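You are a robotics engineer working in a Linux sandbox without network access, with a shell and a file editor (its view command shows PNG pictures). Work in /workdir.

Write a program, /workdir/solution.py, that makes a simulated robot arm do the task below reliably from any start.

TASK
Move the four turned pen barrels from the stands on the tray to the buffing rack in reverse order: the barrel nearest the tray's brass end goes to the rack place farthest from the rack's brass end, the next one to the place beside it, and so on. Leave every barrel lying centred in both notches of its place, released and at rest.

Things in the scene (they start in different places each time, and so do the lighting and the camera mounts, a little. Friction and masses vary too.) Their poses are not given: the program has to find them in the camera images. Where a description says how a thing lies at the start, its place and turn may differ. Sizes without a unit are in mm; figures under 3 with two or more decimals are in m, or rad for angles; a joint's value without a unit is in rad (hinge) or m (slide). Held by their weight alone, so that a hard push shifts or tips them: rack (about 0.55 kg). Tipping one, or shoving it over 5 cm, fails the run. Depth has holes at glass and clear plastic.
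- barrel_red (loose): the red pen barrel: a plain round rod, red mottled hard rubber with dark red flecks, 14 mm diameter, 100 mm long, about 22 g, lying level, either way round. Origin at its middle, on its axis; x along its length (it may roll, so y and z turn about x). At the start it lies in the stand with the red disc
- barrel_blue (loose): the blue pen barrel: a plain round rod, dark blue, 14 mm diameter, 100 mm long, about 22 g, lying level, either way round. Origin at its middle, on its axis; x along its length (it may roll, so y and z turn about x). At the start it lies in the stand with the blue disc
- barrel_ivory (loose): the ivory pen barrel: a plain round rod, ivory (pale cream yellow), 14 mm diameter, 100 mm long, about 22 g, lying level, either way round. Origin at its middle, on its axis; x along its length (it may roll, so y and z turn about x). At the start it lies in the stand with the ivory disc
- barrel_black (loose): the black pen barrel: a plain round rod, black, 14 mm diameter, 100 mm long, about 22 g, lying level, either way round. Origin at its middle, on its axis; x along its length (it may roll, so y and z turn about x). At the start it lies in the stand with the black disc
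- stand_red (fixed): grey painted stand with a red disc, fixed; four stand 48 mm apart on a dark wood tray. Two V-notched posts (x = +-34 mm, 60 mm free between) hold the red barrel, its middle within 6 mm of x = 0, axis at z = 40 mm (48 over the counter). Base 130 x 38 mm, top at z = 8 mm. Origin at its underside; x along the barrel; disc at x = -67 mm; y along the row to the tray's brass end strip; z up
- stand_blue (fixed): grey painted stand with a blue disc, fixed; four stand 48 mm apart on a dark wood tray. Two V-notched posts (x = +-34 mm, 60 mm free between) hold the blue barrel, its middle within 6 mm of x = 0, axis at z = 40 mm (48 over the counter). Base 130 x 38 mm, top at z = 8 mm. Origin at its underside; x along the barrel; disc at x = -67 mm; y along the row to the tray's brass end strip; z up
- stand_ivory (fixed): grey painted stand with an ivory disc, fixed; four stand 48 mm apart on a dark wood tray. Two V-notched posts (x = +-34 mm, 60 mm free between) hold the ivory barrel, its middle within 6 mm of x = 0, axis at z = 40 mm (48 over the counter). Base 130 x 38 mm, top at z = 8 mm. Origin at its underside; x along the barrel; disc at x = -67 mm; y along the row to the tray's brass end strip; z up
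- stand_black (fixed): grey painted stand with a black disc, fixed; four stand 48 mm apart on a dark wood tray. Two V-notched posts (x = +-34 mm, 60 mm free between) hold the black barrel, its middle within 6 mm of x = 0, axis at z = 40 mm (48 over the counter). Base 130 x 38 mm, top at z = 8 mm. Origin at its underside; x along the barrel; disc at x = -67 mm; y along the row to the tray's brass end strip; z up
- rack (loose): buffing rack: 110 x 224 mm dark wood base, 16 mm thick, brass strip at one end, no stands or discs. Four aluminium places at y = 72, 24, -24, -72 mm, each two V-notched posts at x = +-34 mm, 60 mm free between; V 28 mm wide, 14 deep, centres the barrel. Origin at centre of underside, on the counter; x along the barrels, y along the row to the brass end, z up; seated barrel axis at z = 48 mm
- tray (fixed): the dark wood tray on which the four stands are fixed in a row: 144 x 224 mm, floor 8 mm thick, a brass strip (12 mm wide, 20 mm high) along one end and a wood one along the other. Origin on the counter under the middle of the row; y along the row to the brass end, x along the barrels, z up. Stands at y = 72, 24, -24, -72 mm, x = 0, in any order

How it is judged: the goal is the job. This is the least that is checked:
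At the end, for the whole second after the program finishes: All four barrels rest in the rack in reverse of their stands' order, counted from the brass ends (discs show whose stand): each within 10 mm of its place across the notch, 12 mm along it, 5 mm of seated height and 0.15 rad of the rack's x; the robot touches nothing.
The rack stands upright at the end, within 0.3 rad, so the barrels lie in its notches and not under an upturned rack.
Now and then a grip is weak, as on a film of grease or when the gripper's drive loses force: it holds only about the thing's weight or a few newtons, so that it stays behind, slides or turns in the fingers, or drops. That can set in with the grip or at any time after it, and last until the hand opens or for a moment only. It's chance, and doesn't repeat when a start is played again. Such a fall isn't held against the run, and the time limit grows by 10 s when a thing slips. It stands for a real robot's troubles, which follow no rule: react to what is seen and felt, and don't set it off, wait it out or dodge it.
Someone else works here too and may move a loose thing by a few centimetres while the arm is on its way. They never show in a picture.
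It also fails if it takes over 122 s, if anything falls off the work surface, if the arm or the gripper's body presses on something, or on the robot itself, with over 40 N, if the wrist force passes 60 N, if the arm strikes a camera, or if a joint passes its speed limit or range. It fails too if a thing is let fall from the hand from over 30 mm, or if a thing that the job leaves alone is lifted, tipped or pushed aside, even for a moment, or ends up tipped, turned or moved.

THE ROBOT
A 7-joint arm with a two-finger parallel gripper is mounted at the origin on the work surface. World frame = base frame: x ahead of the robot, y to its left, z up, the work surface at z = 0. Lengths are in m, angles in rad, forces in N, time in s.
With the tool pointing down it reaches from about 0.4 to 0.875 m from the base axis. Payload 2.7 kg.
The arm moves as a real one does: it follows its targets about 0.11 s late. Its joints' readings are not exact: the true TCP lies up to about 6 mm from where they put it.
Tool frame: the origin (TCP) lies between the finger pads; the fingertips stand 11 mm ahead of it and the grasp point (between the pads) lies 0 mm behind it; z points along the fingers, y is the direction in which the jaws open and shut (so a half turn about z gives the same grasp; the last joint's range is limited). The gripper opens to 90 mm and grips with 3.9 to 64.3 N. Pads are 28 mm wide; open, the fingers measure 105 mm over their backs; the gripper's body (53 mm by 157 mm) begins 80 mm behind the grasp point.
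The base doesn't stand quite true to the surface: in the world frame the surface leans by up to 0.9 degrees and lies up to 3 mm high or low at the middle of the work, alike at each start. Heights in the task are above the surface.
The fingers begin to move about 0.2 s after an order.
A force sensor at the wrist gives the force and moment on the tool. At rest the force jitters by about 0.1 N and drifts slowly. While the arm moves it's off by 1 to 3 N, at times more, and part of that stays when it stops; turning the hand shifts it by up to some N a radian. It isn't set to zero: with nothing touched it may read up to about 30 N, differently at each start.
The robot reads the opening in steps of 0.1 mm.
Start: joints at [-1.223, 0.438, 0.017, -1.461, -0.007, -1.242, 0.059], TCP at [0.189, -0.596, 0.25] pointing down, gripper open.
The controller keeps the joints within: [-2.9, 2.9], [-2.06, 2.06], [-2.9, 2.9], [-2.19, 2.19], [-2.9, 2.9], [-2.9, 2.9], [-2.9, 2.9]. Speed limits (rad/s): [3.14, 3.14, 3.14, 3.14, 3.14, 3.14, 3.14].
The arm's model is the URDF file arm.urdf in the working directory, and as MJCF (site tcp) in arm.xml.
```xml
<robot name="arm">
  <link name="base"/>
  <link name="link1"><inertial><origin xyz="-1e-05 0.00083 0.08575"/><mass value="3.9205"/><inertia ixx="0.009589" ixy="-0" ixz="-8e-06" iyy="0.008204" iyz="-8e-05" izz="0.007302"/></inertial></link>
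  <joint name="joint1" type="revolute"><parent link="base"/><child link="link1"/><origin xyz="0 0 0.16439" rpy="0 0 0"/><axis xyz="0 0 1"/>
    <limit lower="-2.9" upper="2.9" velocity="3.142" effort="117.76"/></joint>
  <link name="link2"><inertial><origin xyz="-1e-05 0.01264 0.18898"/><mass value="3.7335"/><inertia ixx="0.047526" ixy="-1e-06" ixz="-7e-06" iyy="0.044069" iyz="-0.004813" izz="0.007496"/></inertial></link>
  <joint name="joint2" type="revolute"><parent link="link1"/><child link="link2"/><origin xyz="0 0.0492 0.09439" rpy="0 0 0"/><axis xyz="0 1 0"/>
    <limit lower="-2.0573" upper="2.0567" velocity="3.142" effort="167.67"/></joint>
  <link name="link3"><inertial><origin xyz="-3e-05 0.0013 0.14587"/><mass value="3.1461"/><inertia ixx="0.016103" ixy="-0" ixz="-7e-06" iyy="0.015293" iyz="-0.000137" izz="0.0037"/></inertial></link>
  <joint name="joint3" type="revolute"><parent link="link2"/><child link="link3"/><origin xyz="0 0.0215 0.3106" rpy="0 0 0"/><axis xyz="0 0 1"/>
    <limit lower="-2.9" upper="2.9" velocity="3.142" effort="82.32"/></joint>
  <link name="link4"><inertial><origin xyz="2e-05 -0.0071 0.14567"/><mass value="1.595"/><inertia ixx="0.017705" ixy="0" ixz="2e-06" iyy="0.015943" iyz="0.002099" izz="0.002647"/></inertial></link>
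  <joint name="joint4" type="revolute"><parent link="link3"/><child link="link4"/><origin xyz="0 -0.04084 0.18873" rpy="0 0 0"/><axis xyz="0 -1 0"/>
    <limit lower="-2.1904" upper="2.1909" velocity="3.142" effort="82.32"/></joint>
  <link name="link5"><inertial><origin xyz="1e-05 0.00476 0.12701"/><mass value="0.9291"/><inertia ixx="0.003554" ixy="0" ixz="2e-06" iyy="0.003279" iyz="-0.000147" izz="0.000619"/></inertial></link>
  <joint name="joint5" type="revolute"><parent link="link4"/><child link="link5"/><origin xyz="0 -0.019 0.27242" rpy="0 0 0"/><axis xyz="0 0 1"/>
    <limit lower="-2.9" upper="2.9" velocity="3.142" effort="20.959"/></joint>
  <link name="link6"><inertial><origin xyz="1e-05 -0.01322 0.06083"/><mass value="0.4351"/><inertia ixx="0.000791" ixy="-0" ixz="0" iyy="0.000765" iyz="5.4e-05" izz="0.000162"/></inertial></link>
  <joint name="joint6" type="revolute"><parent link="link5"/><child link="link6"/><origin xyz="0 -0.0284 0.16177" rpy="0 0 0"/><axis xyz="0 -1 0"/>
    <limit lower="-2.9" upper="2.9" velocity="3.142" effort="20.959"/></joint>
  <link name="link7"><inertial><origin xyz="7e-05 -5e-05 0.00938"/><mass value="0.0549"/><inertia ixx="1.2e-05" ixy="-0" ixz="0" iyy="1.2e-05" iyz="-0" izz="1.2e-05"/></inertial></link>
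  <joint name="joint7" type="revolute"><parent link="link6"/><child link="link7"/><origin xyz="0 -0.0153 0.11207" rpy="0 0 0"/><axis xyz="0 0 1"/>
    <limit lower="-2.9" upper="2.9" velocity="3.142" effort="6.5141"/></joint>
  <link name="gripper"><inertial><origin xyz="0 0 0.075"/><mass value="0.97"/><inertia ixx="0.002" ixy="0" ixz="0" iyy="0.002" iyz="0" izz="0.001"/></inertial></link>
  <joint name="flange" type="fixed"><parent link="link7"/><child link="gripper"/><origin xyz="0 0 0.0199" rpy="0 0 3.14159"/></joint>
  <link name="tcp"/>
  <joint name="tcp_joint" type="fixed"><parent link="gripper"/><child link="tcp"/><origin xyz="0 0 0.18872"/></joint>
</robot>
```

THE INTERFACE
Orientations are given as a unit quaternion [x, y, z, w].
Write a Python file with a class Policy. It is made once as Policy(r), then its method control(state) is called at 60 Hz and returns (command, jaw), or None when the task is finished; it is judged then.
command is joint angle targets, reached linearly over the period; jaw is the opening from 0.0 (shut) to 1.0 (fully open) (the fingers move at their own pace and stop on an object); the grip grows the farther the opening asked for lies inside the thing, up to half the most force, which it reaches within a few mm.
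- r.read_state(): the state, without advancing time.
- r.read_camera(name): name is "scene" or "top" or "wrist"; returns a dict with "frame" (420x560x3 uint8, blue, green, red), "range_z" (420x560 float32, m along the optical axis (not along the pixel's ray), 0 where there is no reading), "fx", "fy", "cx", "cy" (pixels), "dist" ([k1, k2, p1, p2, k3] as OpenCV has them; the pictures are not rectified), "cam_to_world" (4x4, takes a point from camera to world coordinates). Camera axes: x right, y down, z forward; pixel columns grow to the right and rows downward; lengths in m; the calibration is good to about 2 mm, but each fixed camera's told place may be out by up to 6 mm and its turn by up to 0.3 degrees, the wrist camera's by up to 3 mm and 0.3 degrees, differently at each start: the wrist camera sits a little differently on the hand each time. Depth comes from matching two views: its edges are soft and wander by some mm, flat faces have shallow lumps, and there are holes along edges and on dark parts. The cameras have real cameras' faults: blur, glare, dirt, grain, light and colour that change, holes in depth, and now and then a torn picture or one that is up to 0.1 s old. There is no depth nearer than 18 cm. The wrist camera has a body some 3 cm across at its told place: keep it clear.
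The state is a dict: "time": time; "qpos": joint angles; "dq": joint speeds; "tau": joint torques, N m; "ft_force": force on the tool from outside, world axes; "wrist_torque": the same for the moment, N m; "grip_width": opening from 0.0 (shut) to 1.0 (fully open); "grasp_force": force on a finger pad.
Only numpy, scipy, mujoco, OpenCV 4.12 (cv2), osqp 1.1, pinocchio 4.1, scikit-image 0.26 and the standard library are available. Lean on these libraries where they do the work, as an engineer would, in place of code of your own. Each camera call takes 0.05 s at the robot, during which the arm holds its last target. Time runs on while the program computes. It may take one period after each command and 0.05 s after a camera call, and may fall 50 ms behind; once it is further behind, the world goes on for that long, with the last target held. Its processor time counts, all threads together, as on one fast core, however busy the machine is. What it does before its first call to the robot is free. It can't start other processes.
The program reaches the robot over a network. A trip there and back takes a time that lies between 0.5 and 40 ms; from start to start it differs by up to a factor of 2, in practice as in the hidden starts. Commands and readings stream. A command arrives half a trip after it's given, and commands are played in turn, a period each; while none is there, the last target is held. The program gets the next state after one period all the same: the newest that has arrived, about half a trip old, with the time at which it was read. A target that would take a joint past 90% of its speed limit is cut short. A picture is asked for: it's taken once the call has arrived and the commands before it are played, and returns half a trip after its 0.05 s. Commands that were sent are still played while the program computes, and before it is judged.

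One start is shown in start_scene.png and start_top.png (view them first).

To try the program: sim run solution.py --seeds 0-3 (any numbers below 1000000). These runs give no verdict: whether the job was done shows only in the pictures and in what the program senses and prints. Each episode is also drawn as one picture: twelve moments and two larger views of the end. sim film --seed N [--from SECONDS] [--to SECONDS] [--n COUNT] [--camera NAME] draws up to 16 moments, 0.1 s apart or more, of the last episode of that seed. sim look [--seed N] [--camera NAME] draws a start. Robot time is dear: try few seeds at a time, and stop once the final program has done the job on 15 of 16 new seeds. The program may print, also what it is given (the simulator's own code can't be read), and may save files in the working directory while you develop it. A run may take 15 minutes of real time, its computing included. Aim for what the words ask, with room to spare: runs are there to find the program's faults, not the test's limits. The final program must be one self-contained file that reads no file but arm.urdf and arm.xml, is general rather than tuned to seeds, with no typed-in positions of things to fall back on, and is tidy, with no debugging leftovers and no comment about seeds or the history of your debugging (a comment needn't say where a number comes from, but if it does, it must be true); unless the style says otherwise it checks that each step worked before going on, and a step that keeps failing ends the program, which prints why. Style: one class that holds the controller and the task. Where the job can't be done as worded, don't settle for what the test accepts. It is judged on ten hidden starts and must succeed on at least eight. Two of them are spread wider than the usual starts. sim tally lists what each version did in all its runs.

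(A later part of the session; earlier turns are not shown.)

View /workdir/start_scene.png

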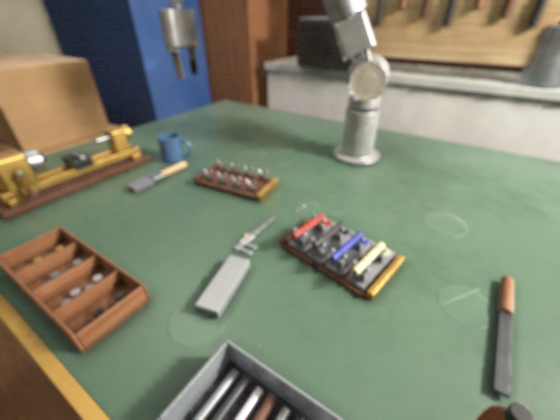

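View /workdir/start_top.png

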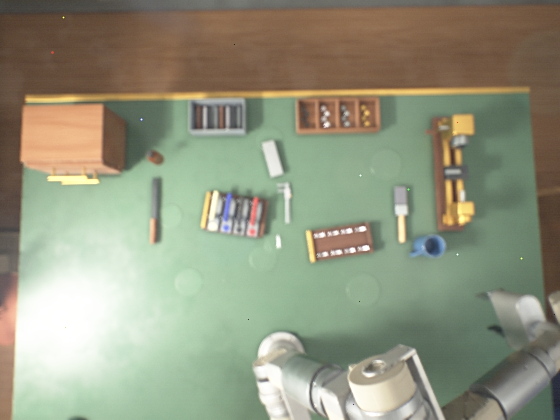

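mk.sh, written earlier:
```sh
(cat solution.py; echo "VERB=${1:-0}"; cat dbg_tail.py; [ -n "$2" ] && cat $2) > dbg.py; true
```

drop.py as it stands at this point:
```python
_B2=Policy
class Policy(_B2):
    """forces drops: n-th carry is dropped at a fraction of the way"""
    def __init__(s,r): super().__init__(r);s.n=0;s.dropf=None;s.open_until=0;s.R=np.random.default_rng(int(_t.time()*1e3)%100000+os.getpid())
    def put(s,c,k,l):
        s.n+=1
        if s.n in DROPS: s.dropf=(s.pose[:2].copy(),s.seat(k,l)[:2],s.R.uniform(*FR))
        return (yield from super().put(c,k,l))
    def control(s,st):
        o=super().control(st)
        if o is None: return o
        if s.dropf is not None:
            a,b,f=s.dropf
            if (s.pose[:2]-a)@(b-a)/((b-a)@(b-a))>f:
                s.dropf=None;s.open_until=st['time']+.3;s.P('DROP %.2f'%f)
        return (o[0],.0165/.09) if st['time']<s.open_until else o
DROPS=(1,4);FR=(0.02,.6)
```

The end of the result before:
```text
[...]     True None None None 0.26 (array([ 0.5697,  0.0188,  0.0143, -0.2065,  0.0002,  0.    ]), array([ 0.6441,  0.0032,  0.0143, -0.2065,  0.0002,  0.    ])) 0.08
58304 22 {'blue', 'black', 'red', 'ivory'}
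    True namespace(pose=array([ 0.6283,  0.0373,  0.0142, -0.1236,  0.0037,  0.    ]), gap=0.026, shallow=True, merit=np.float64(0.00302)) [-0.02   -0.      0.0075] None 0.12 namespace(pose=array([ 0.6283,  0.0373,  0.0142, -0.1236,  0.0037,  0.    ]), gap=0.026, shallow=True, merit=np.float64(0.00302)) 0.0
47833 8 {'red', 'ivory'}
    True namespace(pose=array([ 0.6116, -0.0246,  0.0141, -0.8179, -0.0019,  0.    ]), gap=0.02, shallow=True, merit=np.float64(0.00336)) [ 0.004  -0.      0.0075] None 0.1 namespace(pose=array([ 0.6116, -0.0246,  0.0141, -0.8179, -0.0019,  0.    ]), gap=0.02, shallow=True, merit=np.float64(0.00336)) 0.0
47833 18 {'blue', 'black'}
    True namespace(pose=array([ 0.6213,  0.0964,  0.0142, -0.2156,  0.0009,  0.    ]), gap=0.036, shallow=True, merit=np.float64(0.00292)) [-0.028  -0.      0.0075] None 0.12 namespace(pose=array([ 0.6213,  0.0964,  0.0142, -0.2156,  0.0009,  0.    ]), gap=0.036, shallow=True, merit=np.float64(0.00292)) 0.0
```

```bash
cd /workdir; rm data/run_*; sed -i 's/s.R.uniform(\*FR)/FR[s.n]/; s/^DROPS=.*/FR={1:.02,4:.3};DROPS=FR/' drop.py; sh mk.sh 0 drop.py; sim run dbg.py --seeds 4,6,7,8 | sed 's/np\.[A-Za-z0-9_]*//g; s/array//g'
```

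```text
seed 4: ran (61.52 s, 3.09 s of it while the program computed)
  peaks (forces smoothed over 0.04 s; joint_speed as a share of its limit): {'wrist_N': 11.07, 'joint_speed': 0.36}
  printed:
    3.6 track rack True [ 1.  -7.6 28.8] pic 4
    5.7 transfer red
    11.3 DROP 0.02
    13 s: the red barrel is not in the hand; looking for it
    13.3 transfer red
    14.9 det pic 7 {'ivory', 'blue', 'red', 'black'} [('red', , 'T', ([ 42.3, -49.2,  20.3]), 'R', ([ -88.6, -369.3,   20.3]), ([-10. ,  -0.1,   0. ]))]
    16.4 det pic 8 {'ivory', 'red', 'black'} [('red', , 'T', ([ 41.2, -48.7,  20.4]), 'R', ([ -89.7, -369.1,   20.4]), ([10. ,  0.2, -0.1]))]
    16.4 grasp (([ 540.4, -261.4,   22.2]), ([1. , 0.4, 0. ]), 0.036, False, (3.1))
    20.7 feel [-0.8  0.2  6.4] [-0.  -0.1  3.2] 
    22.1 feel [-0.2 -0.3 -6. ] [  0.4  -0.4 -17.3] held
    22.1 thread ('tray', (-0.048)) False
    24 s: the red barrel is not in the hand; looking for it
    24.4 transfer red
    25.3 det pic 9 {'ivory', 'blue', 'red'} [('red', , 'T', ([ 39.9, -48.5,  20.5]), 'R', ([ -90.9, -369. ,   20.5]), ([-10. ,  -0.1,   0.1]))]
    25.3 grasp (([ 539.2, -261.4,   22.3]), ([0.7, 0.5, 0. ]), 0.036, False, (3.1))
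    29.7 feel [-0.6  0.1  7.4] [0.4 0.7 3.1] 
    31.1 feel [ 0.  -0.1 -6.7] [  0.6   1.2 -17.1] held
    31.1 thread ('tray', (-0.048)) False
    33 s: the red barrel is not in the hand; looking for it
    33.3 transfer red
    34.3 det pic 10 {'ivory', 'blue', 'red'} [('red', , 'T', ([ 38.6, -48.4,  20.4]), 'R', ([ -92.3, -369.1,   20.4]), ([10. ,  0.1, -0.1]))]
    34.3 grasp (([ 537.9, -261.2,   22.2]), ([0.8, 0.4, 0. ]), 0.036, False, (2.4))
    38.5 feel [0.6 1.1 4.3] [0.6 1.  3.3] 
    39.8 feel [ 1.3 -0.4 -6.3] [  0.3   1.5 -17.3] held
    39.8 thread ('tray', (-0.048)) False
    42 s: the red barrel is not in the hand; looking for it
    42.1 transfer red
    43.1 det pic 11 {'ivory', 'blue', 'red'} [('red', , 'T', ([ 37. , -48.6,  20.5]), 'R', ([ -93.8, -369.2,   20.5]), ([10. ,  0.2, -0.1]))]
    43.1 grasp (([ 536.4, -262.5,   25.7]), ([ 1. ,  0.3, 14.3]), 0.02, True, (2.3))
    47.9 feel [-0.3 -0.5  3.3] [ 0.1 -1.4  5.3] 
    52.0 thread ('tray', (-0.048)) True
    59.7 det pic 14 {'red'} [('red', , 'T', ([159.4, 382.9,  48. ]), 'R', ([-14.4,  72.5,  48. ]), ([-10. ,   0.8,   0. ]))]
    60 s: stopped: the red barrel is not in its place after 5 tries
    data/run_47051.pkl camerr [1.2 0.5 0. ] {'ivory': (0), 'black': (1), 'blue': (2), 'red': (3)}
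      END ivory [-146.4 -179.7    0.1]  END black [-135.3 -274.8    0.1]  END blue [-135.7 -371.4    0. ]  END red [-14.4   0.5  -0. ]
seed 6: ran (56.78 s, 3.09 s of it while the program computed)
  peaks (forces smoothed over 0.04 s; joint_speed as a share of its limit): {'wrist_N': 6.47, 'joint_speed': 0.35}
  printed:
    4.6 track tray True [  4.   -4.1 -54.3] pic 5
    4.6 transfer blue
    10.2 DROP 0.02
    12 s: the blue barrel is not in the hand; looking for it
    11.9 transfer blue
    13.3 det pic 7 {'ivory', 'blue', 'red', 'black'} [('blue', , 'T', ([13.4, 46.1, 20.7]), 'R', ([-73.6, 319.5,  20.7]), ([-9.7,  2.5,  0. ]))]
    14.9 det pic 8 {'ivory', 'blue', 'red', 'black'} [('blue', , 'T', ([13.5, 48.2, 20.6]), 'R', ([-73.2, 321.4,  20.6]), ([ 9.7, -2.6, -0. ]))]
    14.9 grasp None
    14.9 push None
    14.9 transfer black
    16.1 det pic 9 {'ivory', 'blue', 'red', 'black'} [('blue', , 'T', ([14.1, 48.2, 20.7]), 'R', ([-72.3, 321.3,  20.7]), ([-9.7,  2.5,  0. ]))]
    26.6 transfer blue
    28.4 det pic 13 {'ivory', 'red', 'blue'} [('blue', , 'T', ([14.1, 48.3, 20.6]), 'R', ([-73.5, 321.9,  20.6]), ([-9.7,  2.5, -0. ]))]
    28.4 grasp (([606.7, 213.7,  28.1]), ([-14.7,  -0. ,   0. ]), 0.036, True, (2.8))
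    36.5 thread ('tray', (0.048)) True
    42.5 feel [-0.6 -0.6  3.4] [ 0.1 -0.7  8.5] held
    44.5 transfer red
    50.4 DROP 0.30
    51 s: the red barrel is not in the hand; looking for it
    51.1 transfer red
    52.3 det pic 18 {'ivory', 'blue', 'red', 'black'} [('red', , 'T', ([  83.5, -178.9,   22.5]), 'R', ([-12.5,  92.7,  22.5]), ([-9.8,  1.8, -0. ]))]
    53.7 det pic 19 {'ivory', 'red', 'blue', 'black'} [('red', , 'T', ([  86.5, -178.3,   22.7]), 'R', ([-10.2,  92.8,  22.7]), ([ 9.8, -2.1, -0. ]))]
    53.7 grasp None
    53.7 push None
    53.7 transfer ivory
    55 s: stopped: no room to move the barrels still to do: red, ivory
    data/run_58378.pkl camerr [0.2 1.1 0. ] {'blue': (0), 'black': (1), 'red': (2), 'ivory': (3)}
      END black [ 0.9  0.5 -0.2]  END blue [ 0.8  0.6 -0.2]  END red [-10.2  68.8 -25.3]  END ivory [-86.7 130.4  -0.3]
seed 7: ran (70.15 s, 3.03 s of it while the program computed)
  peaks (forces smoothed over 0.04 s; joint_speed as a share of its limit): {'wrist_N': 13.58, 'joint_speed': 0.28}
  printed:
    4.0 track rack True [ -2.2  -4.6 -28.7] pic 4
    6.1 track tray True [ -4.5  -2.2 -52.6] pic 5
    6.1 transfer ivory
    11.9 DROP 0.02
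    14 s: the ivory barrel is not in the hand; looking for it
    14.3 transfer ivory
    16.2 track rack False [0. 0. 0.] pic 7
    16.2 det pic 7 {'black', 'ivory', 'blue'} [('ivory', , 'T', ([ 34.2, -48.4,  20.2]), 'R', ([ -98.8, -497. ,   20.2]), ([ 9.9, -1.5,  0. ]))]
    17.8 det pic 8 {'black', 'ivory', 'blue'} [('ivory', , 'T', ([ 33.3, -48. ,  20.5]), 'R', ([ -99.3, -496.6,   20.5]), ([ 9.9, -1.5, -0.1]))]
    17.8 grasp None
    17.8 push None
    17.8 transfer red
    18.9 det pic 9 {'blue', 'ivory', 'black', 'red'} [('ivory', , 'T', ([ 33.3, -48. ,  20.4]), 'R', ([ -99. , -496.5,   20.4]), ([ 9.9, -1.5, -0. ]))]
    30.0 transfer ivory
    32.1 det pic 13 {'blue', 'ivory'} [('ivory', , 'T', ([ 33.7, -47.6,  20.5]), 'R', ([ -99.1, -496.6,   20.5]), ([ 9.9, -1.5, -0.1]))]
    32.1 grasp (([ 617.8, -233.9,   28.1]), ([-8.6,  0.4,  0. ]), 0.036, True, (2.1))
    36.9 feel [-0.5  0.2  3.9] [ 0.  -0.   3.3] 
    38.3 feel [ 0.1  0.1 -7.4] [  0.7   1.2 -16.9] held
    38.3 thread ('tray', (-0.048)) False
    41 s: the ivory barrel is not in the hand; looking for it
    40.6 transfer ivory
    41.4 det pic 14 {'blue', 'ivory'} [('ivory', , 'T', ([ 32.5, -47.7,  20.5]), 'R', ([-100.4, -496.2,   20.5]), ([-9.9,  1.5,  0. ]))]
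    41.4 grasp (([ 616.4, -233.7,   28. ]), ([-8.8,  0.1,  0. ]), 0.036, True, (2.0))
    46.1 feel [-0.7  0.4  4.3] [0.1 0.3 3.5] 
    47.8 feel [ 0.4  0.1 -6. ] [-2.   1.6 -8.9] held
    47.8 thread ('tray', (-0.048)) False
    50 s: the ivory barrel is not in the hand; looking for it
    50.1 transfer ivory
    50.9 det pic 15 {'blue', 'ivory'} [('ivory', , 'T', ([ 33.3, -47.6,  20.4]), 'R', ([ -99.5, -496.4,   20.4]), ([ 9.9, -1.5, -0. ]))]
    50.9 grasp (([ 617.3, -233.7,   28. ]), ([-8.8,  0.3,  0. ]), 0.036, True, (1.9))
    55.7 feel [-0.6  0.3  3.9] [-0.  -0.3  3.5] 
    57.1 feel [ 1.3 -2.3 -5.4] [  0.3   1.1 -17. ] held
    57.1 thread ('tray', (-0.048)) False
    59 s: the ivory barrel is not in the hand; looking for it
    59.4 transfer ivory
    60.2 det pic 16 {'blue', 'ivory'} [('ivory', , 'T', ([ 32.3, -47.6,  20.5]), 'R', ([-100.6, -496. ,   20.5]), ([-9.9,  1.5,  0. ]))]
    60.2 grasp (([ 616.2, -233.6,   28.1]), ([-8.6,  0.2,  0. ]), 0.036, True, (2.2))
    65.0 feel [-0.8  0.7  4.1] [ 0.  -0.2  3.4] 
    66.4 feel [ 0.6 -3.2 -6.8] [ -0.1   0.7 -16.9] held
    66.4 thread ('tray', (-0.048)) False
    69 s: the ivory barrel is not in the hand; looking for it
    69 s: stopped: the ivory barrel is not in its place after 5 tries
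    data/run_61125.pkl camerr [ 0.8 -0.3  0. ] {'blue': (0), 'black': (1), 'red': (2), 'ivory': (3)}
      END blue [ -90.6 -301.1   -0.4]  END black [-103.3 -395.4   -0.4]  END red [ 1.5  0.  -0.5]  END ivory [-100.6 -568.   -27.5]
seed 8: ran (59.95 s, 4.02 s of it while the program computed)
  peaks (forces smoothed over 0.04 s; joint_speed as a share of its limit): {'wrist_N': 5.04, 'joint_speed': 0.27}; upsets: ['rack was moved 16 mm at 2.0 s']
  printed:
    2.7 track rack True [10.4 14.9 26.6] pic 4
    4.8 transfer red
    10.4 DROP 0.02
    12 s: the red barrel is not in the hand; looking for it
    12.4 transfer red
    14.0 det pic 7 {'black', 'ivory', 'blue', 'red'} [('red', , 'T', ([14.8, -0.7, 20.4]), 'R', ([-70.9, 349.7,  20.4]), ([-9.9, -1.6,  0. ]))]
    15.5 det pic 8 {'black', 'ivory', 'red'} [('red', , 'T', ([14.8, -0.3, 20.6]), 'R', ([-71.3, 350.7,  20.6]), ([9.9, 1.5, 0. ]))]
    15.5 grasp None
    15.5 push None
    15.5 transfer blue
    16.6 det pic 9 {'black', 'ivory', 'blue', 'red'} [('red', , 'T', ([13.9,  0.1, 20.7]), 'R', ([-71.9, 350.5,  20.7]), ([-9.9, -1.5, -0. ]))]
    27.5 transfer red
    29.3 det pic 13 {'black', 'ivory', 'red'} [('red', , 'T', ([15. ,  0. , 20.6]), 'R', ([-66.6, 350.5,  20.6]), ([ 9.9,  1.6, -0. ]))]
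    29.3 grasp None
    29.3 push None
    29.3 transfer ivory
    30.6 det pic 14 {'black', 'ivory', 'red'} [('red', , 'T', ([14.3, -0.2, 20.7]), 'R', ([-67.2, 350.3,  20.7]), ([-9.9, -1.6,  0. ]))]
    41.0 transfer red
    42.9 det pic 18 {'black', 'red'} [('red', , 'T', ([14.6, -0. , 20.6]), 'R', ([-67.9, 350. ,  20.6]), ([-9.9, -1.5,  0. ]))]
    42.9 grasp (([630.4, 203. ,  28.1]), ([8.6, 0.1, 0. ]), 0.036, True, (2.7))
    47.4 feel [-0.6 -0.2  3.8] [0.1 0.1 5.6] 
    51.6 thread ('tray', (-0.0)) True
    52.8 DROP 0.30
    54 s: the red barrel is not in the hand; looking for it
    54.0 transfer red
    55.2 det pic 19 {'ivory', 'blue', 'red'} [('red', , 'T', ([  35.9, -270.7,   22.7]), 'R', ([12.5, 92.9, 22.7]), ([10. , -0.9,  0. ]))]
    56.6 det pic 20 {'ivory', 'blue', 'red'} [('red', , 'T', ([  34.4, -269.5,   22.8]), 'R', ([13.7, 93.3, 22.8]), ([-10. ,   0.8,   0. ]))]
    56.6 grasp None
    56.6 push None
    56.6 transfer black
    58.2 det pic 21 {'black', 'red'} [('red', , 'T', ([  33.6, -269.9,   22.9]), 'R', ([12.8, 92.9, 22.9]), ([-10. ,   0.9,  -0. ]))]
    58 s: stopped: no room to move the barrels still to do: red, black
    data/run_61996.pkl camerr [-0.3 -0.5  0. ] {'red': (0), 'blue': (1), 'ivory': (2), 'black': (3)}
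      END blue [0.4 0.6 0.1]  END ivory [-0.3  0.7 -0. ]  END red [ 12.8 164.9 -25.1]  END black [-59.9 206.5   0.1]
seed 4 drawn, picture: /workdir/pics/film_21_4.png
seed 6 drawn, picture: /workdir/pics/film_21_6.png
seed 7 drawn, picture: /workdir/pics/film_21_7.png
seed 8 drawn, picture: /workdir/pics/film_21_8.png
4 run
```

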